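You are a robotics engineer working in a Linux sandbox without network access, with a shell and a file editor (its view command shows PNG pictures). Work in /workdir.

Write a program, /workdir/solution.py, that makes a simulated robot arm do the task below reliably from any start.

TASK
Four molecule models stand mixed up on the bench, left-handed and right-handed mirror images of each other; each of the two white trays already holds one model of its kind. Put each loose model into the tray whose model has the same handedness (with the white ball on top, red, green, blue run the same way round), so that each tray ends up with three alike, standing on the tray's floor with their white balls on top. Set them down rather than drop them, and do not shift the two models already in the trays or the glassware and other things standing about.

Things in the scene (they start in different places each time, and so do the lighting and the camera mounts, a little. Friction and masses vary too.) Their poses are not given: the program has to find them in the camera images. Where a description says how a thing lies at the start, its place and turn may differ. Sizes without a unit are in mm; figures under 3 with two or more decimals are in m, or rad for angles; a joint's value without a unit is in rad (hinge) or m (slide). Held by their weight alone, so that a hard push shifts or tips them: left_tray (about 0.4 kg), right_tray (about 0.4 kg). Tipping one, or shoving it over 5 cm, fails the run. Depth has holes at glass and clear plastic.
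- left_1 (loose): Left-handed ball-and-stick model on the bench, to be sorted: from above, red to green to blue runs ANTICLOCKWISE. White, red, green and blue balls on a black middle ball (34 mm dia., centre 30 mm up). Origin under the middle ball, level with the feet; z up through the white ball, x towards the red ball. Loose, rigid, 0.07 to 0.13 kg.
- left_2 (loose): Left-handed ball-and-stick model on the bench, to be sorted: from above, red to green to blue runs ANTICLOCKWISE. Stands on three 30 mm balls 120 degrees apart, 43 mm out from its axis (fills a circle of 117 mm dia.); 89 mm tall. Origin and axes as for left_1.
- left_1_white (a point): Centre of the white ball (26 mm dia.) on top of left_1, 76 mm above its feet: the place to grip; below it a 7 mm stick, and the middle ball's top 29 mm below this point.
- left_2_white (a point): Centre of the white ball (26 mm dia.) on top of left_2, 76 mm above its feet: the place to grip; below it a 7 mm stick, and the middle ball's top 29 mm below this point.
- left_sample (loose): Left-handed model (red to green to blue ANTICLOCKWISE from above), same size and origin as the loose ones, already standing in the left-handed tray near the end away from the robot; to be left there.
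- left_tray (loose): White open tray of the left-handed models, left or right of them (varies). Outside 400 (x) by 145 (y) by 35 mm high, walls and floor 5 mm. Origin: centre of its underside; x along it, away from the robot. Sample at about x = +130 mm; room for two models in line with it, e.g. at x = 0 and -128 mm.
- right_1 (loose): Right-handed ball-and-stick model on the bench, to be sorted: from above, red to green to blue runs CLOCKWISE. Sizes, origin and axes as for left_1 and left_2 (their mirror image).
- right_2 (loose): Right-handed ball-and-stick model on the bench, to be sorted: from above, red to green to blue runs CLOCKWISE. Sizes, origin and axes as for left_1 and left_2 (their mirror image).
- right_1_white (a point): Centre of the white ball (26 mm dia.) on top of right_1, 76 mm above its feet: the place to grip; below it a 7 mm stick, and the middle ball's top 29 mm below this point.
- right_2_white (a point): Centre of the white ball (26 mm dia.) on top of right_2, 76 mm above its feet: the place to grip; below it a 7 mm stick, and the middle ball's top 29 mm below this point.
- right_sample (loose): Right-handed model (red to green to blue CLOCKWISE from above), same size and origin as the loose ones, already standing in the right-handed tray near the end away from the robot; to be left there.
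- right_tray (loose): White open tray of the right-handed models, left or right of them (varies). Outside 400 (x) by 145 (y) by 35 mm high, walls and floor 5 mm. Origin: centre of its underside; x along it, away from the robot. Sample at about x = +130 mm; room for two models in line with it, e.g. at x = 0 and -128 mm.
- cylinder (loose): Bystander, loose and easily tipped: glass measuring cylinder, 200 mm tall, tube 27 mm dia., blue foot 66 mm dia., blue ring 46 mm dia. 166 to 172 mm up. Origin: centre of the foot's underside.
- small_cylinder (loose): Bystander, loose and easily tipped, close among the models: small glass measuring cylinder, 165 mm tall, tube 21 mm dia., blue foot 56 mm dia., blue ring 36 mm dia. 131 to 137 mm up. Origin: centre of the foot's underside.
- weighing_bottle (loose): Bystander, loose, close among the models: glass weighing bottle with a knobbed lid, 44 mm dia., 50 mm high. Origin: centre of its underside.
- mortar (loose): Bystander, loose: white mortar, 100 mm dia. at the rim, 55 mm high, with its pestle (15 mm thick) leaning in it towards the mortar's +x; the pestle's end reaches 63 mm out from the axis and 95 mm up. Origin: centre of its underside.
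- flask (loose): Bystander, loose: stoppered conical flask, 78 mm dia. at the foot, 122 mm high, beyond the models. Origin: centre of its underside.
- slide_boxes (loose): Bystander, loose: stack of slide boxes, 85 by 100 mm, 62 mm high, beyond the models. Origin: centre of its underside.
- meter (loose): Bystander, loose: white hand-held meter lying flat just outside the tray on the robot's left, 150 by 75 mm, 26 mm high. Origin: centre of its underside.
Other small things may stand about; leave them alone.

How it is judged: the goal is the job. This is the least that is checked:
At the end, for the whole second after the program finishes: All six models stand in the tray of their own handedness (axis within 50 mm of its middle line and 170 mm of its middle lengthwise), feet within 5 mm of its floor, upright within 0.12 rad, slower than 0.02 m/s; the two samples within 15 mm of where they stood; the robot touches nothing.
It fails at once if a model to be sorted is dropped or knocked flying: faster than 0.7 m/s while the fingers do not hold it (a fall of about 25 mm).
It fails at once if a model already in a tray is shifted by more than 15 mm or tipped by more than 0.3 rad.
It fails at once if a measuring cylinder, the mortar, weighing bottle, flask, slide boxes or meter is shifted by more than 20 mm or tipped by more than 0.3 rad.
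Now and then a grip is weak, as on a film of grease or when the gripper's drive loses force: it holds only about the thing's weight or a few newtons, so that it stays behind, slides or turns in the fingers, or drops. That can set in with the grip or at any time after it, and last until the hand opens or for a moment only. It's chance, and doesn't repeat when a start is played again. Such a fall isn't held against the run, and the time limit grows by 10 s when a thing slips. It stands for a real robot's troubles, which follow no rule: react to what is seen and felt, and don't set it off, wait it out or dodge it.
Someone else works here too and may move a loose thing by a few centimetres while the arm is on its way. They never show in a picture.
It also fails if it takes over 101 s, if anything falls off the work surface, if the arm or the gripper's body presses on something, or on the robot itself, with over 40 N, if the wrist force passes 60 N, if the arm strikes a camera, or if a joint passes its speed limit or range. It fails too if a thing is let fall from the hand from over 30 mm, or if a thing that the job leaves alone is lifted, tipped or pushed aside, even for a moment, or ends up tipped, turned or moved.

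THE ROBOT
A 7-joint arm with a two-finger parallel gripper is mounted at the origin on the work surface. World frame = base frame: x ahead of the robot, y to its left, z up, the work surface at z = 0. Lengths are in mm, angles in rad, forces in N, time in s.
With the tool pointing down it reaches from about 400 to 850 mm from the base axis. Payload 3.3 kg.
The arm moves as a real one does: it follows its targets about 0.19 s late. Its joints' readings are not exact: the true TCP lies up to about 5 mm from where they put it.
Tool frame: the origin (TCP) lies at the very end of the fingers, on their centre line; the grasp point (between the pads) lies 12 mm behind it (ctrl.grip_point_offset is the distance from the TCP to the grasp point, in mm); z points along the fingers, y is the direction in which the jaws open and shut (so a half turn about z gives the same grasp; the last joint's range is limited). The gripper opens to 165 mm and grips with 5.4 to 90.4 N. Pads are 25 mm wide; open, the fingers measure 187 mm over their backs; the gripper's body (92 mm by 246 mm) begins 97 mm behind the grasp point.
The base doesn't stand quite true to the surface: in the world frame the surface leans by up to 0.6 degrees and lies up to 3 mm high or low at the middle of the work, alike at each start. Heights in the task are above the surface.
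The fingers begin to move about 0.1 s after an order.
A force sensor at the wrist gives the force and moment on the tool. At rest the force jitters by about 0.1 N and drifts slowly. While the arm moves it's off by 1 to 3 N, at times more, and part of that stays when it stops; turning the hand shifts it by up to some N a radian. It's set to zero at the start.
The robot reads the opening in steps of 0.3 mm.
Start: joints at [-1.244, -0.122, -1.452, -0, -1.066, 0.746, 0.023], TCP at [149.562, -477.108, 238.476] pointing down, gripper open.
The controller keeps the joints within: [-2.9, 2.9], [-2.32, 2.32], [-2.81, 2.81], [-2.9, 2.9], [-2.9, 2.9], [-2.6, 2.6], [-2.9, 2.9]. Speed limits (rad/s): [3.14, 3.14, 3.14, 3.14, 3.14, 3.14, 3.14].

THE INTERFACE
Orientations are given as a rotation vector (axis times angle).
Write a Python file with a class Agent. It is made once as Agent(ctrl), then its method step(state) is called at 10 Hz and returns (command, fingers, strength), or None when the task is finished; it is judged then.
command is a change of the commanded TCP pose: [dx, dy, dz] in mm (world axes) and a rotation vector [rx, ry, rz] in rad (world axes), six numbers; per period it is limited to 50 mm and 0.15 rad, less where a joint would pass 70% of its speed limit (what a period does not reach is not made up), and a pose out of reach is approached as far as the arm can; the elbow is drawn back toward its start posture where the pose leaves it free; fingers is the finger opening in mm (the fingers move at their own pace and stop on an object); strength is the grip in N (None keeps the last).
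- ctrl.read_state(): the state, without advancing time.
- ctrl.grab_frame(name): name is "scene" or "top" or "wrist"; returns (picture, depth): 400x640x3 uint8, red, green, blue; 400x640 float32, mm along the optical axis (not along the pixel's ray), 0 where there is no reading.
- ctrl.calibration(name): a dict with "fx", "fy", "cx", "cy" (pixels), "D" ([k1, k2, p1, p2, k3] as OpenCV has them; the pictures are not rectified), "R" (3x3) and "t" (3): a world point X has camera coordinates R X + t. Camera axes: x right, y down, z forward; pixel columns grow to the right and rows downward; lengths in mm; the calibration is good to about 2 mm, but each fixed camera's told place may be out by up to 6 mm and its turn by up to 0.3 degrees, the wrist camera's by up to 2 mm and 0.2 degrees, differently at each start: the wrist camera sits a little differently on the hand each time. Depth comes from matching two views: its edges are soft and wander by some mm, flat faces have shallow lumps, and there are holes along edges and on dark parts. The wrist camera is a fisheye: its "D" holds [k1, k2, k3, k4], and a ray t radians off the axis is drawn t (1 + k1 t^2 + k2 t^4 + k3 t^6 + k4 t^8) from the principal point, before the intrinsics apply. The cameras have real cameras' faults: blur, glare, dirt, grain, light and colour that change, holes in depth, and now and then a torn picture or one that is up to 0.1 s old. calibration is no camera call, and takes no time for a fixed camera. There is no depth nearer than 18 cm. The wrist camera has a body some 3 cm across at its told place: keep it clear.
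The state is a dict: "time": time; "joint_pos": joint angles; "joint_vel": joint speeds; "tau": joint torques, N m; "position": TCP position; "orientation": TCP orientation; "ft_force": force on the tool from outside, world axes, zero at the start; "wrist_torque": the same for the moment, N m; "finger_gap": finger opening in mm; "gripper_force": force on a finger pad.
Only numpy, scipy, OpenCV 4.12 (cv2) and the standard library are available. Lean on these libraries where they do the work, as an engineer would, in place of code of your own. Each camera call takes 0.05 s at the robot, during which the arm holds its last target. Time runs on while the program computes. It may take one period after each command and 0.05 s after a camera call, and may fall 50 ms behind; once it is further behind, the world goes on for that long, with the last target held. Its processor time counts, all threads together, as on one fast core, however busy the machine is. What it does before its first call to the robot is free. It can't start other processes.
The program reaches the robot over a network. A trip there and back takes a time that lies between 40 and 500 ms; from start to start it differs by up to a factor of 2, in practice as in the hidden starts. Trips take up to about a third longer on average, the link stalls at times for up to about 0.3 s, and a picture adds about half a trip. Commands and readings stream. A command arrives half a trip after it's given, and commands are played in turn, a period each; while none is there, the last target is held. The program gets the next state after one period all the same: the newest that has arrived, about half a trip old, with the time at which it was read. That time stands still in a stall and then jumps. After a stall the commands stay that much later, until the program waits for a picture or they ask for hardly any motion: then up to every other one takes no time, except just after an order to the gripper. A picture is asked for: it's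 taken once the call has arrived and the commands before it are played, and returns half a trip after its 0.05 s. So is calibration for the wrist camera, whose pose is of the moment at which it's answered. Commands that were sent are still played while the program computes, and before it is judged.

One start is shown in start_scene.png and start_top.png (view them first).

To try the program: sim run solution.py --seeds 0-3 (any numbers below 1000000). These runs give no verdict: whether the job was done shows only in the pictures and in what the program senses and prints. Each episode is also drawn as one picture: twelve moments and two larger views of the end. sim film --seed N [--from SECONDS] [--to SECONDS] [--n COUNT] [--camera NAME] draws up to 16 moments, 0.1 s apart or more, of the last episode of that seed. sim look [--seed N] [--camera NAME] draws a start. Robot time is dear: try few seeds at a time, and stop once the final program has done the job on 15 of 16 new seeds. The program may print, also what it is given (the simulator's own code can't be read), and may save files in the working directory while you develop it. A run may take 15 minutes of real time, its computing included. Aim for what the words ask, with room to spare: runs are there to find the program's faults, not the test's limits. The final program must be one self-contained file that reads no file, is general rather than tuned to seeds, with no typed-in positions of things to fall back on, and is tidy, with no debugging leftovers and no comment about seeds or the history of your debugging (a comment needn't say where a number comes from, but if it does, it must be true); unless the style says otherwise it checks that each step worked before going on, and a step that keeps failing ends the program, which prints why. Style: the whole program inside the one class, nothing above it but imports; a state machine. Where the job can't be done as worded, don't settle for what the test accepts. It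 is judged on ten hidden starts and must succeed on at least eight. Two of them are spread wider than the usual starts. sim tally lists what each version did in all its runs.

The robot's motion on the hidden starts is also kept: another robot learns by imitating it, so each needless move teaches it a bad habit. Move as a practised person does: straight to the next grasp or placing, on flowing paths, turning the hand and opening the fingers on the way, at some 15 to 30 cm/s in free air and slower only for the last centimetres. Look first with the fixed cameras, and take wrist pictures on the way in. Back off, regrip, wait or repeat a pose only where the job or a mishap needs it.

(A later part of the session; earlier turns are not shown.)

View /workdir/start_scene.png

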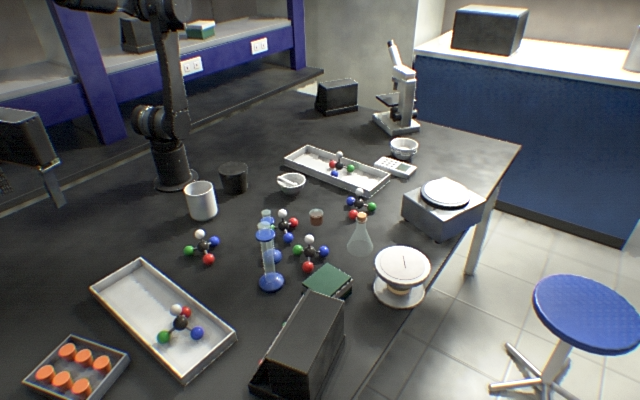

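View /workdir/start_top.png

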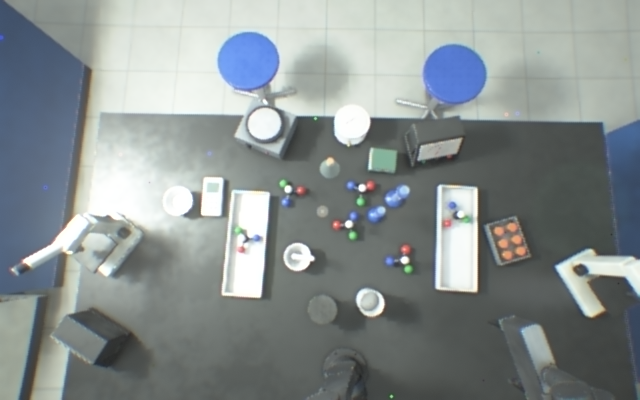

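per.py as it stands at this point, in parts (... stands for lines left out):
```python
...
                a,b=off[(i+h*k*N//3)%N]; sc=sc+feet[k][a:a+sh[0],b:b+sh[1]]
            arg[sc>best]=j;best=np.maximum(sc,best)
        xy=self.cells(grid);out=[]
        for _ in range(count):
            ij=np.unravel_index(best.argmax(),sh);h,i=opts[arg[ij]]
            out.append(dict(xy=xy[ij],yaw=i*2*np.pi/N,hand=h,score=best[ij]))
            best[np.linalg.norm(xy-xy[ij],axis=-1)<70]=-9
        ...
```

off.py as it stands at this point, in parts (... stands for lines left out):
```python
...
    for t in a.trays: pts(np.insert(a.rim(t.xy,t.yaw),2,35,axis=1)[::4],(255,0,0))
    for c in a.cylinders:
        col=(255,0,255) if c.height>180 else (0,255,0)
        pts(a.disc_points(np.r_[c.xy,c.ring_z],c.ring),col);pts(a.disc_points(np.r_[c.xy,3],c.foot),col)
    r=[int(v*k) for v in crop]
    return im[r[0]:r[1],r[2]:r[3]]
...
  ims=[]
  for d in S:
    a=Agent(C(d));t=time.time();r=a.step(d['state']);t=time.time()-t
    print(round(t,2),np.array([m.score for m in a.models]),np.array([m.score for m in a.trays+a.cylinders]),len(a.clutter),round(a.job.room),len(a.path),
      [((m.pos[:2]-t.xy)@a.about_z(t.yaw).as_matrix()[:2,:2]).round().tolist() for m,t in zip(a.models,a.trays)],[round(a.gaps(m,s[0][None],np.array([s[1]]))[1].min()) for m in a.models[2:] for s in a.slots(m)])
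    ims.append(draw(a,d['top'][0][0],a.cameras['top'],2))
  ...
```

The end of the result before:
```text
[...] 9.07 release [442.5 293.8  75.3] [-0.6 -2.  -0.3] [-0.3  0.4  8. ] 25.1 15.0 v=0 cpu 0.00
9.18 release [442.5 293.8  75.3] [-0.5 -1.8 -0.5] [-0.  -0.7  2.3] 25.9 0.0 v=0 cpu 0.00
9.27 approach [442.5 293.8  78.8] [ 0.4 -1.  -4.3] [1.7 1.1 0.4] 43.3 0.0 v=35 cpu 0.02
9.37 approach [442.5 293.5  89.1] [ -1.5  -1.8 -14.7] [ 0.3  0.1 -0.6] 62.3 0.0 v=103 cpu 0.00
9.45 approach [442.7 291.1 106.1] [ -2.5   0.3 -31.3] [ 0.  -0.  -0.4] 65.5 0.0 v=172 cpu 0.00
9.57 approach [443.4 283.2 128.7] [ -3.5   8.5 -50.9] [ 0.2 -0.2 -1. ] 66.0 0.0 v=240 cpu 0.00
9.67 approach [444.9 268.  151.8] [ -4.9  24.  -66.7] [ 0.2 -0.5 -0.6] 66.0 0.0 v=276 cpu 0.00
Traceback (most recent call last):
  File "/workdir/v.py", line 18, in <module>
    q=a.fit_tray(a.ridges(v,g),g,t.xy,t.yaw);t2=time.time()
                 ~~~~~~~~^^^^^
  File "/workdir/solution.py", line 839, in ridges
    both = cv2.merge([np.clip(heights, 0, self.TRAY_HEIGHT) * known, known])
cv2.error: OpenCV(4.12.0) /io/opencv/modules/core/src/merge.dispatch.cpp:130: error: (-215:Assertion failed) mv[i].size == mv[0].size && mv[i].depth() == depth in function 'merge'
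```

```bash
cd /workdir; sed -i 's/view.points - by$/view.points - by.astype(np.float32)/' solution.py; sed -i 's/if k==0:/if k==9:/' v.py; python3 v.py; wc solution.py
```

```text
state_approach dz -3.8 tray [ 4.9 -0.7] 0.018 7.6 [([0.0, -4.0], 2.1), ([2.0, -5.0], 2.2)] 0.010 0.009 0.022
state_carry dz 0.9 tray [6.5 8. ] 0.005 4.5 [([-1.0, 3.0], 1.0), ([0.0, 6.0], 2.7)] 0.007 0.010 0.020
state_approach dz -0.2 tray [176.8 108.8] -1.114 0.0 [([1.0, 6.0], 2.4), ([0.0, 5.0], 1.9)] 0.006 0.021 0.019
state_carry dz 0.0 tray [1.  1.4] 0.001 3.9 [] 0.004 0.008 0.020
state_approach dz 0.4 tray [0.2 2.4] -0.008 0.3 [([0.0, -2.0], 2.1), ([1.0, 0.0], 2.0)] 0.006 0.009 0.020
state_carry dz 1.5 tray [7.8 2.5] 0.024 4.4 [([5.0, -1.0], 1.6)] 0.006 0.009 0.021
state_approach dz -1.3 tray [-3.4 -4. ] -0.000 6.5 [([-3.0, -7.0], 1.5), ([-2.0, -4.0], 1.6), ([-1.0, -7.0], 2.0)] 0.006 0.009 0.021
state_approach dz 0.7 tray [0.8 0.8] 0.014 6.3 [([0.0, -1.0], 2.1), ([2.0, 0.0], 2.0), ([1.0, -2.0], 1.9)] 0.005 0.010 0.021
state_approach dz -0.0 tray [0.3 0.6] 0.014 6.1 [([1.0, -1.0], 1.3), ([2.0, 0.0], 1.2), ([1.0, -2.0], 1.9)] 0.009 0.009 0.021
state_carry dz -7.1 tray [4.2 2.3] 0.023 4.8 [([-1.0, -2.0], 1.6), ([-1.0, -1.0], 1.8)] 0.007 0.009 0.020
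state_verify dz -0.1 tray [1.1 2.1] 0.017 4.5 [([-4.0, -2.0], 1.7), ([-3.0, -1.0], 1.9)] 0.005 0.009 0.022
state_approach dz 4.1 tray [ 8.4 -8.7] -0.008 7.5 [([7.0, -7.0], 2.4)] 0.007 0.009 0.023
state_approach dz -0.5 tray [ 9.2 -7.9] -0.008 7.4 [([8.0, -7.0], 2.4)] 0.006 0.010 0.023
state_carry dz 0.7 tray [ 4.6 -3.6] -0.012 5.1 [([5.0, -4.0], 2.5)] 0.007 0.008 0.023
state_approach dz -1.5 tray [ 7.2 -8.1] -0.011 5.6 [([6.0, -8.0], 2.2), ([6.0, -4.0], 2.8), ([1.0, 1.0], 2.8)] 0.006 0.009 0.022
state_approach dz 0.1 tray [ 7.2 -7.1] -0.008 5.5 [([6.0, -7.0], 2.3), ([7.0, -3.0], 2.8), ([1.0, 2.0], 2.8)] 0.009 0.010 0.021
state_carry dz 1.7 tray [15.9 -3.3] 0.008 5.0 [([9.0, -4.0], 2.3), ([7.0, -6.0], 2.4)] 0.006 0.009 0.023
state_approach dz -1.1 tray [8.2 0.9] 0.009 2.8 [([3.0, 1.0], 2.1), ([4.0, -2.0], 2.5), ([4.0, -3.0], 2.9)] 0.006 0.010 0.022
state_carry dz -0.7 tray [ 3.6 -4.1] 0.018 4.5 [([2.0, -3.0], 2.6)] 0.006 0.010 0.022
state_approach dz 2.8 tray [7.9 3.7] 0.004 1.3 [([3.0, 0.0], 2.3)] 0.005 0.010 0.023
state_carry dz -3.0 tray [ 1.7 -4.5] -0.005 5.2 [([-1.0, -4.0], 1.7), ([-8.0, 5.0], 2.6)] 0.005 0.011 0.021
state_verify dz -0.2 tray [ 1.1 -6.6] -0.010 5.1 [([-2.0, -7.0], 2.0), ([4.0, -1.0], 1.3), ([-9.0, 3.0], 2.6)] 0.007 0.009 0.022
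  918  5084 46095 solution.py
```

```bash
cd /workdir; cat > ed.py <<'E'
import re
class Ed:
    def __init__(s): s.t=open('solution.py').read()
    def sub(s,a,b):
        assert s.t.count(a)==1,(s.t.count(a),a); s.t=s.t.replace(a,b)
    def meth(s,name,new):
        m=re.search(r'(    @staticmethod\n)?    def %s\(.*?\n(?=\n    (def |@|# ---)|\Z)'%name,s.t,re.S); assert m,name
        new=new.lstrip('\n')
        s.t=s.t[:m.start()]+new+s.t[m.end()+(0 if new else 1):]
    def save(s): open('solution.py','w').write(s.t)
E
cat > e1.py <<'E'
from ed import Ed
e=Ed()
e.sub("""    OPEN, STRENGTH = 66.0, 15.0
""","""    OPEN = 66.0
    LIGHT_GRIP, FIRM_GRIP = 15.0, 35.0              # for a standing and for a tipped model
""")
e.sub("""    TOUCH, BUMP = 3.0, 12.0
    MAX_MISHAPS = 4
""","""    WRIST_BACK = 330.0              # from the TCP to about the wrist joints
    TOUCH, BUMP = 2.5, 12.0
    MAX_MISHAPS = 5
""")
e.sub("""    SURE = 1.25                     # match score above which a model counts as seen
""","""    SEEN, PLAIN = 1.25, 1.9         # match scores: at least two feet show; all balls show
    MOVED = 15.0                    # a larger offset is not put down to the cameras
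""")
e.t=e.t.replace('self.SURE','self.SEEN')
e.sub("""        self.fingers = self.OPEN
        self.lean""","""        self.pace = 0.0                     # commanded speed
        self.fingers, self.strength = self.OPEN, self.LIGHT_GRIP
        self.lean""")
e.sub("self.fingers, self.STRENGTH","self.fingers, self.strength")
e.meth('mishap','''
    def may_retry(self, why):
        """Count a mishap with the job's model; too many of them end the program."""
        self.job.model.mishaps += 1
        if self.job.model.mishaps > self.MAX_MISHAPS:
            self.finish(f"Giving up after {self.MAX_MISHAPS} retries with one model: {why}.")
            return False
        print(f"{self.sensed['time']:.1f} s: {why}; trying again.")
        return True

    def mishap(self, why):
        """Open the hand and go to look for the job's model."""
        if self.may_retry(why):
            self.fingers, self.pace = self.OPEN, 0.0
            self.enter(self.state_search, self.route(*self.vantage(self.job.model), arrive=20))
''')
e.meth('state_choose','''
    def state_choose(self):
        """Start on the model that makes the whole remaining way shortest."""
        waiting = [m for m in self.models if not self.is_sorted(m)]
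        if not waiting:
            clear = np.r_[self.tcp()[:2], max(self.tcp()[2] + 1, self.LOOK_HEIGHT)]
            return self.enter(self.state_verify, self.straight(clear, arrive=60))

        def way(order):
            stops = [p for m in order for p in (m.pos[:2], self.tray_for(m).xy)]
            return np.linalg.norm(np.diff([self.tcp()[:2]] + stops, axis=0), axis=1).sum()

        if self.plan(min(permutations(waiting), key=way)[0]):
            self.enter(self.state_approach, self.route(self.job.look, self.job.turn, arrive=40))
        return None
''')
e.meth('state_approach','''
    def state_approach(self):
        """Fly towards the model and take a wrist picture just short of it."""
        if self.path:
            return self.follow()
        job, model = self.job, self.job.model
        pos, rot = model.pos, model.rot
        if not self.sight(model, 75):
            return self.mishap("the model is not to be seen where it stood")
        if np.linalg.norm(model.pos - pos) < 6 and (model.rot * rot.inv()).magnitude() < 0.2:
            job.grasp, job.spin = self.grasp_point(model, job.turn), job.spin * rot * model.rot.inv()
        elif not self.plan(model, seen=True):
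            return None
        return self.reach()
''')
e.meth('replan','')
e.meth('reach','''
    def reach(self):
        self.enter(self.state_descend, self.route(self.job.grasp, self.job.turn, drop=45, arrive=25))
''')
e.sub("""        if np.linalg.norm(self.sensed['ft_force'] - self.job.free_force) > self.BUMP:
            self.enter(""","""        if np.linalg.norm(self.push()) > self.BUMP:
            return self.enter(""")
e.sub("""    def state_recoil(self):
""",'''    def state_recoil(self):
        """Draw back from an unexpected contact."""
''')
e.meth('state_grip','''
    def state_grip(self):
        """Close, and go on once the fingers press on the ball."""
        job = self.job
        self.fingers = 0.0
        self.strength = self.LIGHT_GRIP if self.stands(job.model) else self.FIRM_GRIP
        if self.ticks == 1:
            self.refresh()
        if abs(self.sensed['finger_gap'] - 2 * self.WHITE_R) < 3 and self.sensed['gripper_force'] > 0.2:
            self.goal = np.array(self.sensed['position'])   # at rest the two agree
            job.grasp = self.tcp()
            return self.enter(self.state_carry, self.route_to_slot(rise=35))
        if not self.holding() or self.ticks > 15:
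            return self.mishap("the fingers did not close on the white ball")
        return self.follow()
''')
e.meth('state_carry','''
    def state_carry(self):
        """Carry the model to above its place and check the tray on the way in."""
        if not self.holding():
            return self.lost()
        if self.path:
            return self.follow()
        if not self.slot_is_free():
            if self.may_retry("the place in the tray no longer fits") and self.plan(self.job.model, held=True):
                self.enter(self.state_carry, self.route_to_slot())
            return None
        down = self.place_point()
        creep = [(down + [0, 0, z], self.turn) for z in np.arange(2, -10, -self.CREEP * self.PERIOD)]
        return self.enter(self.state_lower, self.straight(creep[0][0], arrive=20) + creep[1:])
''')
e.meth('lost','''
    def lost(self):
        """The model has left the fingers: expect it below where the hand now is."""
        self.job.model.pos = np.r_[self.to_bench(self.sensed['position'])[:2], 0.0]
        return self.mishap("the model slipped from the fingers")
''')
e.meth('state_lower','''
    def state_lower(self):
        """Go down until the feet are felt to touch the tray's floor."""
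        if not self.holding():
            return self.lost()
        job, here = self.job, self.to_bench(self.sensed['position'])
        above, push = here[2] - self.place_point()[2], self.push()[2]
        job.felt = above < 16 and push > self.TOUCH * (1 if above < 5 else 2)
        if job.felt or (not self.path and above < -7):  # a weak grip gives way unfelt
            job.model.pos, job.model.rot = job.slot, job.spin * job.model.rot
            return self.enter(self.state_release, [(np.r_[self.tcp()[:2], here[2]], self.turn)])
        if push > self.BUMP or self.ticks > 40:
            if self.may_retry("the feet did not come down on the tray's floor"):
                self.enter(self.state_carry, self.back_off())
            return None
        return self.follow()
''')
e.meth('state_release','''
    def state_release(self):
        """Open, and leave once the fingers are off the ball."""
        self.fingers, self.pace = self.OPEN, 0.0
        if self.ticks == 1 and not all(map(self.is_sorted, self.models)):
            self.refresh()
        if self.sensed['finger_gap'] > 2 * self.WHITE_R + 4:
            return self.enter(self.state_choose) if self.job.felt else self.mishap("no floor was felt")
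        if self.ticks > 30:
            return self.finish("Giving up: the fingers do not open.")
        return self.follow()
''')
e.meth('state_search','''
    def state_search(self):
        """Look for a mislaid model, standing or tipped, from where the hand does not hide it."""
        if self.path or (not self.at_rest() and self.ticks < 60):
            return self.follow()
        model = self.job.model
        if not (self.sight_tipped(model) or self.sight(model, 160) or self.sight_from_afar(model)):
            return self.mishap("the model is not in sight")
        if self.is_sorted(model):
            return self.enter(self.state_choose)
        return self.reach() if self.plan(model, seen=True) else None
''')
e.sub('''    def to_bench(self''','''    def at_rest(self):
        return np.abs(self.sensed['joint_vel']).max() < 0.08

    def push(self):
        """The force on the tool beyond its level over the last second or so."""
        return self.sensed['ft_force'] - np.median([s['ft_force'] for s in self.history], axis=0)

    def to_bench(self''')
e.sub('''        if not self.path:
            return np.zeros(6)
        position, turn = self.path.popleft()
''','''        position, turn = self.path.popleft() if self.path else (self.tcp(), self.turn)
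''')
e.sub('''        self.goal, self.turn = goal, turn
''','''        self.goal, self.turn, self.pace = goal, turn, np.linalg.norm(command[:3]) / self.PERIOD
''')
e.meth('heading','''
    @staticmethod
    def heading(rotation):
        """The part of a rotation that is about the vertical."""
        _, _, z, w = rotation.as_quat()
        return (2 * np.arctan2(z, w) + np.pi) % (2 * np.pi) - np.pi

    def twist(self, position, turn):
        """About how far the last joint is from its middle at a pose."""
        return self.heading(turn * self.pointing_down(np.arctan2(position[1], position[0])).inv())
''')
e.meth('line','''
    def straight(self, end, arrive):
        return self.timed(np.c_[[self.tcp(), end], [0, 0]], np.zeros(3), arrive)
''')
e.sub("""hang=None, drop=0.0, slow=False):""","""arrive, held=False, rise=0.0, drop=0.0):""")
e.sub("""        `hang` outlines a held model in the tool frame; the last `drop` mm come straight down.
""","""        It starts with `rise` mm straight up, ends with `drop` mm straight down, and arrives
        at the speed `arrive`. With `held`, the job's model is in the hand.
""")
a=e.t.index("        under = [[x, y");b=e.t.index("        near_end =")
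e.t=e.t[:a]+'''        turns = (Rotation.from_rotvec(np.outer(u, swing)) * self.turn).as_matrix()
        levels = 1 if turns[:, 2, 2].max() < -0.99 else 5   # a tilted hand's sides overhang
        hand = [[x, y, z] for lo, hi in self.hand_boxes(self.OPEN)
                for x in np.linspace(lo[0], hi[0], int((hi[0] - lo[0]) / 25) + 2)
                for y in np.linspace(lo[1], hi[1], int((hi[1] - lo[1]) / 25) + 2)
                for z in np.linspace(hi[2], lo[2], levels)]
        points = np.einsum('nij,kj->nki', turns, hand)
        if held:
            in_hand = self.job.turn.inv().apply(self.balls(self.job.model) - self.job.grasp)
            points = np.hstack([points, self.outline(np.einsum('nij,kj->nki', turns, in_hand), -1)])
        tight, wide = self.reliefs(self.job.model if held else None)
'''+e.t[b:]
e.sub("start[2] + (0 if hang is None else 35)","start[2] + rise")
e.sub("if hang is not None:    #","if held:    #")
e.sub("len(under):","len(hand):")
e.sub("[1], swing, slow)","[1], swing, arrive)")
e.sub("line, swing=(0.0, 0.0, 0.0), slow=False):","line, swing, arrive):")
e.sub("""        if slow:
            speed = np.minimum(speed, 22 + 5 * (s[-1] - s))
        speed[[0, -1]] = 0
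""","""        speed = np.minimum(speed, arrive + 5 * (s[-1] - s))
        speed[0] = min(self.pace, speed[0])
""")
e.meth('route_to_slot','''
    def route_to_slot(self, rise=0.0):
        return self.route(self.place_point() + [0, 0, 45], self.job.spin * self.job.turn,
                          arrive=90, held=True, rise=rise, drop=25)
''')
e.meth('is_sorted','''
    @staticmethod
    def stands(model):
        return model.rot.as_matrix()[2, 2] > np.cos(0.16)

    def is_sorted(self, model):
        return model.sample or (self.stands(model) and self.in_tray(self.tray_for(model), model.pos[:2], -32))
''')
e.meth('disc_points','''
    @staticmethod
    def disc_points(radius, height, count=10):
        angles = np.linspace(0, 2 * np.pi, count, endpoint=False)
        return np.vstack([np.zeros(3), radius * np.c_[np.cos(angles), np.sin(angles), 0 * angles]]) + [0, 0, height]
''')
e.meth('outline','''
    def outline(self, balls, side):
        """Discs that bound a model's balls from below (side -1) or from above (+1)."""
        radii = [self.FOOT_R] * 3 + [self.WHITE_R, self.MIDDLE_R]
        points = balls[..., None, :] + [self.disc_points(r, side * r) for r in radii]
        return points.reshape(*balls.shape[:-2], -1, 3)
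''')
e.meth('obstacles','''
    def obstacles(self, without):
        """Points on everything that stands on the bench, but for the model `without`."""
        parts = [self.clutter] + [self.outline(self.balls(m), +1) for m in self.models if m is not without]
        for c in self.cylinders:
            discs = [(c.foot, 12), (c.tube, c.height)] + [(c.ring, z) for z in np.arange(c.height, 40, -35)]
            parts += [np.r_[c.xy, 0] + self.disc_points(r, z, 20) for r, z in discs]
        parts += [np.insert(self.rim(t.xy, t.yaw), 2, self.TRAY_HEIGHT, axis=1) for t in self.trays]
        return np.vstack(parts)
''')
e.meth('clearance','''
    def clearance(self, position, turn, points):
        """Distance from the open hand at a pose to the nearest of the points."""
        boxes = self.hand_boxes(self.OPEN)
        local = ((points - position) @ turn.as_matrix())[:, None]
        outside = np.maximum(np.maximum(boxes[:, 0] - local, local - boxes[:, 1]), 0)
        return np.sqrt(np.einsum('ijk,ijk->ij', outside, outside).min(initial=1e4))
''')
e.meth('grasp_point','''
    def grasp_point(self, model, turn):
        """The TCP with the white ball between the pads and the fingertips off the ground."""
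        tip = self.balls(model)[3] + turn.apply([0, 0, self.ctrl.grip_point_offset])
        corner = np.abs(turn.as_matrix()[2, :2]) @ self.hand_boxes(self.OPEN)[0, 1, :2]
        return np.r_[tip[:2], max(tip[2], self.floor_at(tip[:2]) + corner + 4)]
''')
e.meth('place_point','''
    def place_point(self):
        return self.job.slot + self.job.spin.apply(self.job.grasp - self.job.model.pos)
''')
e.meth('plan','''
    def plan(self, model, seen=False, held=False):
        """Make the job for a model: the place to look from, the grasp, and the place in the tray.

        They are chosen together: room for the hand first, then little travel and turning.
        A model just `seen` needs no look, one that is `held` keeps its grasp. A tipped model
        is righted by a hand that leans one way to grasp it and the other way to set it down.
        Ends the program, and returns False, if there is no way to do it.
        """
        def nearby(position):
            reach, low = (190, 42) if self.stands(model) else (330, 0)
            return points[(np.linalg.norm(points[:, :2] - position[:2], axis=1) < reach) & (points[:, 2] > low)]

        def awkward(position, turn, near):
            twist, room = abs(self.twist(position, turn)), self.clearance(position, turn, near)
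            if twist > self.MAX_TWIST or room < 2:
                return np.inf
            wrist = np.linalg.norm((position - turn.apply([0, 0, self.WRIST_BACK]))[:2])
            return (40 * max(0, 22 - room) + 400 * max(0, 7 - room) + 12 * twist
                    + 8 * abs(wrist - np.clip(wrist, *self.REACH)))

        points, here, white = self.obstacles(model), self.tcp(), self.balls(model)[3]
        yaw_now = self.heading(model.rot)
        tipping = (model.rot * self.about_z(-yaw_now)).as_rotvec()
        places = []
        for xy, yaw in self.slots(model):
            spins = self.about_z(yaw + np.arange(3) * 2 * np.pi / 3) * model.rot.inv()
            places.append((np.r_[xy, self.TRAY_WALL], nearby(xy), list(spins)))

        if held:
            turns = [self.job.turn]
        elif np.linalg.norm(tipping) < 1:
            turns = Rotation.from_rotvec(tipping / 2) * self.pointing_down(np.arange(36) * np.pi / 18)
        else:
            across = np.arctan2(tipping[1], tipping[0]) + np.array([-np.pi, np.pi]) / 2
            turns = [self.about_z(askew) * Rotation.from_rotvec(share * tipping) * turn
                     for share in (0.35, 0.5) for askew in np.linspace(-0.6, 0.6, 5)
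                     for turn in self.pointing_down(across)]

        options, near = [], nearby(white)
        for turn in turns:
            grasp, look, cost = self.job.grasp if held else self.grasp_point(model, turn), None, 0.0
            twist = self.twist(here, self.turn)
            if not held:
                twist, before = self.twist(grasp, turn), twist
                cost = awkward(grasp, turn, near) + self.turning(here, self.turn, twist - before, grasp, turn)
            if cost == np.inf:
                continue
            if not (seen or held):
                looks = np.r_[white[:2], self.LOOK_HEIGHT] + turn.apply(self.LOOK_OFFSETS)
                ways = [np.linalg.norm(p - here) + np.linalg.norm(p - white)
                        + 8 * max(0, 28 - self.clearance(p, turn, near)) for p in looks]
                look, cost = looks[np.argmin(ways)], cost + min(ways)
            origin = (here, self.turn) if held else (grasp, turn)
            for slot, near_slot, spins in places:
                for spin in spins:
                    place = (slot + spin.apply(grasp - model.pos), spin * turn)
                    total = cost + self.turning(*origin, *place) + 0.3 * np.linalg.norm(slot - origin[0])
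                    if total < least:
                        total += awkward(*place, near_slot)
                    if total < least:
                        least, best = total, SimpleNamespace(model=model, look=look, grasp=grasp, turn=turn,
                                                             slot=slot, spin=spin)
        if best is None:
            self.finish(f"Giving up: there is no room {'for the hand' if places else 'in the tray'}.")
            return False
        self.job = best
        return True

    def turning(self, start, start_turn, end, end_turn):
        """The cost of the shortest turn between two poses; infinite if the last joint forbids it."""
        swing = end_turn * start_turn.inv()
        sweep = np.arctan2(end[1], end[0]) - np.arctan2(start[1], start[0])
        twist = self.twist(start, start_turn) + self.heading(swing) - sweep
        return 70 * swing.magnitude() + 12 * abs(twist) if abs(twist) < self.MAX_TWIST else np.inf

    def vantage(self, model):
        """A pose that gives the wrist camera a clear view of a spot; another one at each try."""
        pointing = np.arctan2(model.pos[1], model.pos[0])
        turn = self.pointing_down(pointing + np.clip(self.twist(self.tcp(), self.turn), -1.8, 1.8))
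        spots = np.r_[model.pos[:2], self.LOOK_HEIGHT + 25] + 1.4 * turn.apply(self.LOOK_OFFSETS)
        radius = np.linalg.norm(spots[:, :2], axis=1, keepdims=True)
        spots[:, :2] *= np.clip(radius, self.REACH[0] - 40, self.REACH[1]) / radius
        away = np.linalg.norm(spots - self.tcp(), axis=1)
        return spots[away.argmax() if away.min() < 15 else away.argmin()], turn
''')
e.sub('''            twist, room = abs(self.twist(position, turn)), self.clearance(position, turn, near)
            if twist > self.MAX_TWIST or room < 2:
''','''            room = self.clearance(position, turn, near)
            if room < 2:
''')
e.sub('''            return (40 * max(0, 22 - room) + 400 * max(0, 7 - room) + 12 * twist
''','''            slant = np.linalg.norm(turn.apply([0, 0, 1])[:2])
            return (40 * max(0, 22 - room) + 400 * max(0, 7 - room) + 300 * slant ** 8
''')
e.sub("options, near = [], nearby(white)","best, least, near = None, np.inf, nearby(white)")
e.sub('''            twist = self.twist(here, self.turn)
            if not held:
                twist, before = self.twist(grasp, turn), twist
                cost = awkward(grasp, turn, near) + self.turning(here, self.turn, twist - before, grasp, turn)
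''','''            if not held:
                cost = awkward(grasp, turn, near) + self.turning(here, self.turn, grasp, turn)
''')
e.sub("((70, 0), (42, -42), (0, -70))   # tool x, y: bring a model into view","((70, 0, 0), (42, -42, 0), (0, -70, 0))  # each brings a model into view")
e.meth('register','''
    def shift(self, view, by):
        """Put an offset seen in a wrist view down to `bias`, and correct the view too."""
        self.bias = self.bias + self.lean @ by
        view.t, view.points = view.t + view.R @ by, view.points - by.astype(np.float32)

    def look_down(self):
        """A wrist view, with the hand's height corrected by the depth of the bench below it."""
        view = self.look('wrist')
        points = view.points[::2, ::2][view.solid[::2, ::2]]
        points = points[np.linalg.norm(points[:, :2] - self.tcp()[:2], axis=1) < 170]
        heights = points[:, 2] - self.floor_at(points[:, :2])
        heights = heights[np.abs(heights) < 25]
        if len(heights) > 200:
            heights = heights[np.abs(heights - np.percentile(heights, 40, method='nearest')) < 6]
            self.shift(view, np.array([0, 0, np.median(heights)]))
        return view
''')
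e.meth('sight','''
    def sight(self, model, radius):
        """Find a standing model with the wrist camera, and correct `bias`.

        A place other than the expected one is believed only when a second picture agrees.
        The neighbours then tell whether the model has moved or the hand is off.
        """
        expected = model.pos
        for _ in range(3):
            view = self.look_down()
            found = self.refind(model, view, radius)
            if found.score > self.SEEN:
                if np.linalg.norm(found.pos - expected) < 6:
                    break
                expected = found.pos
        else:
            return False
        own = found.pos - model.pos
        offsets = [own] if np.linalg.norm(own) < self.MOVED and not model.mishaps else []
        if np.linalg.norm(own) > 6:
            near = [m for m in self.models if m is not model and np.linalg.norm(m.pos - found.pos) < 260]
            offsets += [b.pos - a.pos for a, b in self.pairs(near, [self.refind(m, view, 20) for m in near])]
        offset = np.median(offsets, axis=0) * [1, 1, 0] if offsets else np.zeros(3)
        self.shift(view, offset)
        model.pos, model.rot = found.pos - offset, found.rot
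        return True

    def sight_tipped(self, model):
        """Whether the wrist camera shows the model leaning or lying; if so, take its pose."""
        found = self.find_pose(model, self.look_down())
        if found is None or self.stands(found):
            return False
        model.pos, model.rot = found.pos, found.rot
        return True

    def sight_from_afar(self, model):
        """Ask the fixed cameras. True if they show the model where the wrist camera just failed to."""
        found = max((self.refind(model, self.look(name), 350) for name in ('top', 'scene')),
                    key=lambda m: m.score)
        if found.score < (self.SEEN + self.PLAIN) / 2:
            return False
        moved = np.linalg.norm(found.pos - model.pos)
        model.pos, model.rot = found.pos, found.rot
        return moved < self.MOVED

    def refresh(self):
        """While the fingers move, see from the top whether anything has been shifted."""
        view = self.look('top')
        for model in self.models:
            if model is not self.job.model and not self.is_sorted(model):
                found = self.refind(model, view, 70)
                if found.score > self.PLAIN and np.linalg.norm(found.pos - model.pos) > 6:
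                    model.pos, model.rot = found.pos, found.rot
        for cylinder, other in (self.cylinders, self.cylinders[::-1]):
            grid = self.window(cylinder.xy, 100, 4.0)
            xy = self.cells(grid)
            scores = self.cylinder_scores(vars(cylinder), [view], grid)
            scores *= np.linalg.norm(xy - other.xy, axis=-1) > 45
            if scores.max() > max(0.75, scores[self.cell(grid, cylinder.xy)] + 0.2):
                cylinder.xy = xy[np.unravel_index(scores.argmax(), grid.shape)]
        self.clutter = self.find_clutter(view)
        self.sense(self.ctrl.read_state())
''')
e.meth('check_tray','''
    def slot_is_free(self):
        """Check with a wrist picture that the held model, as it hangs, fits its place."""
        job, tray = self.job, self.tray_for(self.job.model)
        yaw = self.heading(job.spin * job.model.rot)
        planned = self.gaps(job.model, job.slot[None, :2], np.array([yaw]))[1].min()

        height = self.bias[2]
        view = self.look_down()
        hanging = SimpleNamespace(hand=job.model.hand, pos=self.to_bench(view.position) + (
            view.turn * job.turn.inv()).apply(job.model.pos - job.grasp))
        self.bias[2] = height   # taken on the way down, the picture's height holds only for itself

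        inmates = [m for m in self.models if m is not job.model and self.in_tray(tray, m.pos[:2])]
        seen = [(m, f) for m in inmates for f in [self.refind(m, view, 50)] if f.score > self.SEEN]
        grid = self.window(tray.xy, 270, 3.0)
        ridges = self.ridges(view, grid)
        walls = self.fit_tray(ridges, grid, tray.xy, tray.yaw)
        if walls.score < 3:
            walls = self.find_trays(ridges, grid, tray.yaw + np.linspace(-0.2, 0.2, 11), 1)[0]
        offsets = [(f.pos - m.pos)[:2] for m, f in seen if m.sample]
        offsets += [walls.xy - tray.xy] if walls.score > 3 else []
        if offsets and np.linalg.norm(offsets, axis=1).min() < self.MOVED:
            offset = np.r_[np.mean([o for o in offsets if np.linalg.norm(o) < self.MOVED], axis=0), 0]
        else:
            offset = np.zeros(3)
            if walls.score > 3:
                tray.xy, tray.yaw = walls.xy, walls.yaw

        grid, yaws = self.window(hanging.pos[:2], 75, 2.0), np.linspace(-np.pi, np.pi, 91)
        yaws += self.heading(view.turn * job.turn.inv() * job.model.rot)
        middle = slice(grid.shape[0] // 2 - 2, grid.shape[0] // 2 + 3)
        maps = self.ball_maps(view, grid, hanging.pos[2])
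        scores = self.match(maps * [[[1]], [[1]], [[1]], [[0]]], grid, hanging.hand, yaws)[:, middle, middle].max((1, 2))
        if scores.max() > max(scores[len(yaws) // 2], 0) + 0.45:
            turned = self.about_z(yaws[scores.argmax()] - yaws[len(yaws) // 2])
            job.model.rot = job.model.rot * turned
            yaw += self.heading(turned)

        self.shift(view, offset)
        for model, found in seen:
            model.pos, model.rot = found.pos - offset, found.rot
        return self.gaps(job.model, job.slot[None, :2], np.array([yaw]))[1].min() > min(7, planned - 3)
''')
e.sub('''        hanging = SimpleNamespace(hand=job.model.hand, pos=self.to_bench(view.position) + (
            view.turn * job.turn.inv()).apply(job.model.pos - job.grasp))
''','''        turned = self.turn_in_hand(view)
        job.model.rot, yaw = job.model.rot * self.about_z(turned), yaw + turned
''')
a=e.t.index("        grid, yaws = self.window(hanging");b=e.t.index("        self.shift(view, offset)\n        for model, found")
e.t=e.t[:a-1]+e.t[b:]
e.sub('''    # ------------------------------------------------------------------ cameras
''','''    def turn_in_hand(self, view):
        """How far the held model has turned on its axis, where its feet clearly show that."""
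        job, turns = self.job, np.linspace(-np.pi, np.pi, 91)
        carried = view.turn * job.turn.inv()
        pos = self.to_bench(view.position) + carried.apply(job.model.pos - job.grasp)
        grid = self.window(pos[:2], 75, 2.0)
        maps = self.ball_maps(view, grid, pos[2])
        maps[3] = 0     # the white ball is between the fingers
        scores = self.match(maps, grid, job.model.hand, self.heading(carried * job.model.rot) + turns)
        scores = scores[:, np.linalg.norm(self.cells(grid) - pos[:2], axis=-1) < 7].max(1)
        return turns[scores.argmax()] if scores.max() > max(scores[len(turns) // 2], 0) + 0.45 else 0.0

    # ------------------------------------------------------------------ cameras
''')
e.sub("self.trays = self.find_trays(top)","self.trays = self.find_trays(self.ridges(top, self.AREA), self.AREA, np.linspace(-0.5, 0.5, 26), 2)")
e.sub('''    def find_trays(self, view):
        grid, yaws = self.AREA, np.linspace(-0.5, 0.5, 26)
        ridges, xy = self.ridges(view, grid), self.cells(grid)[::2, ::2]
        coarse = cv2.pyrDown(ridges)
''','''    def find_trays(self, ridges, grid, yaws, count):
        """The best matches of a tray's rim with the ridges."""
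        coarse, xy = cv2.pyrDown(ridges), self.cells(grid)[::2, ::2]
''')
e.sub("        for _ in range(2):\n            k, i","        for _ in range(count):\n            k, i")
e.sub("self.refind(model, [top], 8)","self.refind(model, top, 8)")
e.sub("self.refind(model, [v], 20).score > 1.0","self.refind(model, v, 20).score > self.SEEN")
e.sub("def refind(self, model, views, radius)","def refind(self, model, view, radius)")
e.sub("np.mean([self.ball_maps(v, grid) for v in views], axis=0)","self.ball_maps(view, grid)")
e.sub('''    def ball_maps(self, view, grid):
        """For each cell, how like a red, green, blue or white ball it looks at that ball's height."""
''','''    def ball_maps(self, view, grid, floor=None):
        """For each cell, how like a red, green, blue or white ball it looks, each at its height
        in a model that stands on `floor` (by default on the bench or in a tray)."""
''')
e.sub("        floor = self.floor_at(self.cells(grid))\n","        if floor is None:\n            floor = self.floor_at(self.cells(grid))\n")
e.sub('''        posed = SimpleNamespace(**{**vars(camera), 'R': R @ self.lean, 't': camera.t + R @ (self.bias - position)})
''','''        posed = SimpleNamespace(**vars(camera), position=position, turn=turn)
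        posed.R, posed.t = R @ self.lean, camera.t + R @ (self.bias - position)
''')
e.sub('''            seen = ~(solid & (points[..., 2] > self.ARM_ABOVE))
''','''            high = solid & (points[..., 2] > self.ARM_ABOVE)
            unclear = cv2.morphologyEx(np.uint8(high | ~solid), cv2.MORPH_OPEN, np.ones((3, 3), np.uint8))
            regions = cv2.connectedComponents(unclear)[1]
            arm = np.isin(regions, np.unique(regions[high & (regions > 0)])) | high
            seen = 1 - cv2.dilate(np.uint8(arm), np.ones((5, 5), np.uint8))
''')
e.sub("solid=solid, colours=colours","solid=solid, seen=seen > 0,\n                               colours=colours")
e.sub('''    def ridges(self''','''    def find_pose(self, model, view):
        """A model's pose however it lies, from the depth of three or four of its balls."""
        grid, lifted = self.window(model.pos[:2], 200, 2.0), 15.0
        xy, maps = self.cells(grid), self.ball_maps(view, grid, lifted)
        maps[3] = 2 * self.ball_maps(view, grid, lifted + self.FOOT_R - self.WHITE_Z)[3]
        taken = np.vstack([self.balls(m) for m in self.models if m is not model])
        eye, candidates = -view.R.T @ view.t, []
        for likeness, radius in zip(maps, [self.FOOT_R] * 3 + [self.WHITE_R]):
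            peaks = (likeness == ndimage.maximum_filter(likeness, 15)) & (likeness > 0.45)
            spots = xy[peaks][np.argsort(-likeness[peaks])]
            pixels = self.project(view, np.insert(spots, 2, lifted + self.FOOT_R, axis=1))
            centres = []
            for column, row in np.rint(pixels).astype(int):
                patch = np.s_[row - 2:row + 3, column - 2:column + 3]
                if view.solid[patch].sum() > 5:
                    front = np.median(view.points[patch][view.solid[patch]], axis=0)
                    centre = front + (radius - 1) * (front - eye) / np.linalg.norm(front - eye)
                    if np.linalg.norm(taken - centre, axis=1).min() > 18:
                        centres.append(centre)
            candidates.append(centres[:3] + [None])

        shape = self.balls(SimpleNamespace(hand=model.hand, pos=np.zeros(3), rot=Rotation.identity()))[:4]
        best, least = None, np.inf
        for choice in product(*candidates):
            present = [k for k, centre in enumerate(choice) if centre is not None]
            seen, own = np.array([choice[k] for k in present]), shape[present]
            if len(present) < 3 or np.abs(pdist(seen) - pdist(own)).max() > 12:
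                continue
            rot, misfit = Rotation.align_vectors(seen - seen.mean(0), own - own.mean(0))
            pos = seen.mean(0) - rot.apply(own.mean(0))
            misfit += 15 * (len(present) < 4) + 5 * (present[:3] != [0, 1, 2])
            if misfit < min(least, 32) and 3 < (pos + rot.apply(shape))[:, 2].min() < 45:
                best, least = SimpleNamespace(pos=pos, rot=rot), misfit
        return best

    def ridges(self''')
e.sub("import permutations","import permutations, product")
e.sub("import ConvexHull\n","import ConvexHull\nfrom scipy.spatial.distance import pdist\n")
a=e.t.index("    def find_cylinders");b=e.t.index("        def assign(order)")
e.t=e.t[:a]+'''    def cylinder_scores(self, kind, views, grid):
        """A cylinder shows as a blue foot and a blue ring with a hole in the depth between."""
        parts = []
        for view in views:
            blue, hole = view.colours[..., 2].copy(), (~view.solid).astype(np.float32)
            for radius, height in ((kind['foot'], 5), (kind['ring'], kind['ring_z'])):
                mask = self.soft_mask(self.from_above(view, blue, grid, height), radius, grid.step, 20)
                parts.append(cv2.filter2D(mask, -1, self.disc(radius, grid.step)))
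            tube = np.mean([self.from_above(view, hole, grid, f * kind['height']) for f in (0.3, 0.6, 0.95)], axis=0)
            parts.append(cv2.filter2D(tube, -1, self.disc(kind['tube'], grid.step)))
        return np.mean(parts, axis=0)

    def find_cylinders(self, views):
        """The large and the small cylinder, whichever way round matches better."""
        grid = self.AREA
        xy, scores = self.cells(grid), [self.cylinder_scores(kind, views, grid) for kind in self.CYLINDERS]

'''+e.t[b:]
e.meth('find_clutter','''
    def find_clutter(self, view):
        """Points on whatever else stands about; a hole in the depth is taken for glass.
        Where the robot is in the way, the points known so far are kept."""
        def in_view(points):
            column, row = np.clip(np.rint(self.project(view, points)), 0, [639, 399]).astype(int).T
            local = (points - self.to_bench(self.sensed['position'])) @ turn
            on_hand = (np.abs(local[:, :2]) < [90, 150]).all(1) & (local[:, 2] < 40)
            return view.seen[row, column] & ~on_hand

        turn = Rotation.from_rotvec(self.sensed['orientation']).as_matrix()
        heights = np.where(view.solid, view.points[..., 2], 0).astype(np.float32)
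        steady = np.abs(heights - cv2.medianBlur(heights, 3)) < 20
        solids = view.points[steady & (heights > 20) & view.seen]
        holes = cv2.morphologyEx(np.uint8(~view.solid & view.seen), cv2.MORPH_OPEN, np.ones((5, 5), np.uint8))
        eye, rays = -view.R.T @ view.t, view.rays[holes > 0] @ view.R
        glass = eye + rays * (self.LOW_GLASS_HEIGHT / 2 - eye[2]) / rays[:, 2:]
        glass[:, 2] = self.LOW_GLASS_HEIGHT

        points = np.vstack([solids, glass])
        points = points[self.inside(self.RELIEF, points[:, :2]) & in_view(points)]
        xy, z = points[:, :2], points[:, 2]
        known = np.zeros(len(points), bool)
        for model in self.models:
            known |= np.linalg.norm(xy - self.balls(model)[4, :2], axis=1) < np.where(z < 45, 68, 55)
        for tray in self.trays:
            known |= self.in_tray(tray, xy, 8) & (z <= self.LOW_GLASS_HEIGHT)
        for cylinder in self.cylinders:
            known |= np.linalg.norm(xy - cylinder.xy, axis=1) < cylinder.ring + 6
        return np.vstack([points[~known], self.clutter[~in_view(self.clutter)]])
''')
e.save()
E
python3 e1.py && sed -i "s/'W' if v\[0\].fisheye/'W' if v.fisheye/" wrap.txt && python3 - <<'E'
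t=open('off.py').read()
t=t.replace("pts(a.disc_points(np.r_[c.xy,c.ring_z],c.ring),col);pts(a.disc_points(np.r_[c.xy,3],c.foot),col)","pts(np.r_[c.xy,0]+a.disc_points(c.ring,c.ring_z),col);pts(np.r_[c.xy,0]+a.disc_points(c.foot,3),col)").replace("round(a.job.room)","round(a.clearance(a.job.grasp,a.job.turn,a.obstacles(a.job.model)))")
open('off.py','w').write(t)
t=open('wrap.txt').read()
t=t.replace("    def step(s,st):","""    def plan(s,m,**k):
        r=super().plan(m,**k)
        if r:
            j=s.job;o=s.obstacles(m);s.say('    plan',k,'room %.0f %.0f'%(s.clearance(j.grasp,j.turn,o),s.clearance(s.place_point(),j.spin*j.turn,o)),'gap %.0f'%s.gaps(m,j.slot[None,:2],np.array([s.heading(j.spin*m.rot)]))[1].min(),j.grasp,j.slot,j.turn.apply([0,0,1]),(j.spin*j.turn).apply([0,0,1]))
        return r
    def turn_in_hand(s,v):
        r=super().turn_in_hand(v)
        if r: print('TURNED',r)
        return r
    def find_pose(s,m,v):
        r=super().find_pose(m,v); s.say('    pose',r and (r.pos,np.degrees(np.arccos(r.rot.as_matrix()[2,2])))); return r
    def fit_tray(s,r,g,xy,yaw):
        t=super().fit_tray(r,g,xy,yaw); s.say('    tray',t.xy-xy,'%.3f %.1f'%(t.yaw-yaw,t.score)); return t
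    def refresh(s):
        a=[c.xy for c in s.cylinders]+[m.pos[:2] for m in s.models]; super().refresh(); d=np.array([c.xy for c in s.cylinders]+[m.pos[:2] for m in s.models])-a
        if d.any(): print('%.1f MOVED'%s.sensed['time'],d.ravel())
    def step(s,st):""")
open('wrap.txt','w').write(t)
E
python3 off.py; mkdir -p old; mv runs/* old; cat solution.py wrap.txt > dev.py; time sim run dev.py --seeds 2-7
```

```text
0.76 [2.15  2.052 2.53  2.459 2.404 2.2  ] [6.384 5.764 0.958 0.93 ] 10315 91 15 [[127.0, 0.0], [103.0, -0.0]] [19, 19, 19, 19, 19, 19, 19, 19]
0.69 [2.26  2.176 2.481 2.479 2.467 2.353] [6.245 5.786 0.947 0.919] 9910 25 20 [[123.0, 4.0], [101.0, 15.0]] [19, 19, 19, 19, 19, 19, 19, 19]
0.65 [2.336 2.08  2.587 2.582 2.429 2.211] [6.404 6.293 0.911 0.936] 9768 81 17 [[114.0, 0.0], [102.0, 9.0]] [19, 19, 19, 19, 19, 19, 19, 19]
0.68 [2.268 2.069 2.484 2.409 2.308 2.212] [6.242 5.935 0.922 0.932] 9864 71 14 [[114.0, -4.0], [107.0, -7.0]] [19, 19, 19, 19, 19, 19, 19, 19]
0.61 [2.098 2.027 2.39  2.317 2.264 1.73 ] [6.517 6.263 0.927 0.898] 10093 11 22 [[126.0, 3.0], [128.0, -1.0]] [19, 19, 19, 19, 19, 19, 19, 19]
0.58 [2.079 1.982 2.46  2.395 2.282 2.053] [6.619 5.669 0.926 0.939] 9844 68 14 [[128.0, 13.0], [107.0, -6.0]] [19, 19, 19, 19, 19, 19, 19, 19]
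0.58 [2.204 1.893 2.287 2.255 2.161 2.089] [6.358 5.896 0.919 0.824] 10278 33 23 [[83.0, -2.0], [133.0, 2.0]] [19, 19, 19, 19, 19, 19, 19, 19]
0.66 [2.043 1.974 2.469 2.286 2.099 2.097] [6.44  6.122 0.929 0.75 ] 10364 30 27 [[128.0, 4.0], [29.0, 11.0]] [19, 19, 19, 19, 19, 19, 19, 19]
0.66 [2.145 2.336 2.478 2.466 2.382 2.311] [6.429 5.991 0.915 0.874] 10286 21 27 [[88.0, 1.0], [68.0, 11.0]] [19, 19, 19, 19, 19, 19, 19, 19]
0.64 [2.27  2.343 2.491 2.334 2.325 2.325] [6.231 6.22  0.935 0.916] 9910 88 16 [[103.0, -13.0], [119.0, 19.0]] [19, 19, 19, 19, 19, 19, 19, 19]
0.65 [1.694 2.307 2.425 2.411 2.361 1.938] [5.468 5.748 0.855 0.819] 9992 20 28 [[89.0, 0.0], [106.0, -16.0]] [19, 19, 19, 19, 19, 19, 19, 19]
0.61 [1.188 2.088 2.346 2.268 2.265 1.861] [5.34  5.511 0.901 0.892] 11018 33 24 [[118.0, 6.0], [100.0, 2.0]] [19, 19, 19, 19, 19, 19, 19, 19]
seed 2: ran (33.47 s, 1.62 s of it while the program computed)
  peaks (forces smoothed over 0.04 s; joint_speed as a share of its limit): {'wrist_N': 13.6, 'joint_speed': 0.29}; upsets: ['left_1 was moved 19 mm at 3.1 s']
  printed:
    Done at 32.0 s: three alike in each tray.
    runs/18880361
seed 3: ran (30.79 s, 1.58 s of it while the program computed)
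  peaks (forces smoothed over 0.04 s; joint_speed as a share of its limit): {'wrist_N': 16.39, 'joint_speed': 0.23}; upsets: ['left_1 was moved 25 mm at 17.1 s']
  printed:
    18.5 MOVED [  0.   0.   0.   0.   0.   0.   0.   0.   0.   0.   0.   0.   0.   0. -13.  21.]
    Done at 29.3 s: three alike in each tray.
    runs/18880015
seed 4: ran (36.41 s, 1.6 s of it while the program computed)
  peaks (forces smoothed over 0.04 s; joint_speed as a share of its limit): {'wrist_N': 22.23, 'joint_speed': 0.23}
  printed:
    Done at 34.9 s: three alike in each tray.
    runs/18881330
seed 5: ran (37.57 s, 1.64 s of it while the program computed)
  peaks (forces smoothed over 0.04 s; joint_speed as a share of its limit): {'wrist_N': 16.01, 'joint_speed': 0.36}
  printed:
    28.1 s: the model slipped from the fingers; trying again.
    Done at 36.1 s: three alike in each tray.
    runs/18882524
seed 6: ran (36.62 s, 1.48 s of it while the program computed)
  peaks (forces smoothed over 0.04 s; joint_speed as a share of its limit): {'wrist_N': 19.49, 'joint_speed': 0.26}
  printed:
    Done at 35.1 s: three alike in each tray.
    runs/18885894
seed 7: ran (31.71 s, 1.32 s of it while the program computed)
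  peaks (forces smoothed over 0.04 s; joint_speed as a share of its limit): {'wrist_N': 14.75, 'joint_speed': 0.29}
  printed:
    Done at 30.2 s: three alike in each tray.
    runs/18885302
seed 2 drawn, picture: /workdir/pics/film_21_2.png
seed 3 drawn, picture: /workdir/pics/film_21_3.png
seed 4 drawn, picture: /workdir/pics/film_21_4.png
seed 5 drawn, picture: /workdir/pics/film_21_5.png
seed 6 drawn, picture: /workdir/pics/film_21_6.png
seed 7 drawn, picture: /workdir/pics/film_21_7.png
6 run

real	1m52.917s
user	0m0.026s
sys	0m0.005s
```

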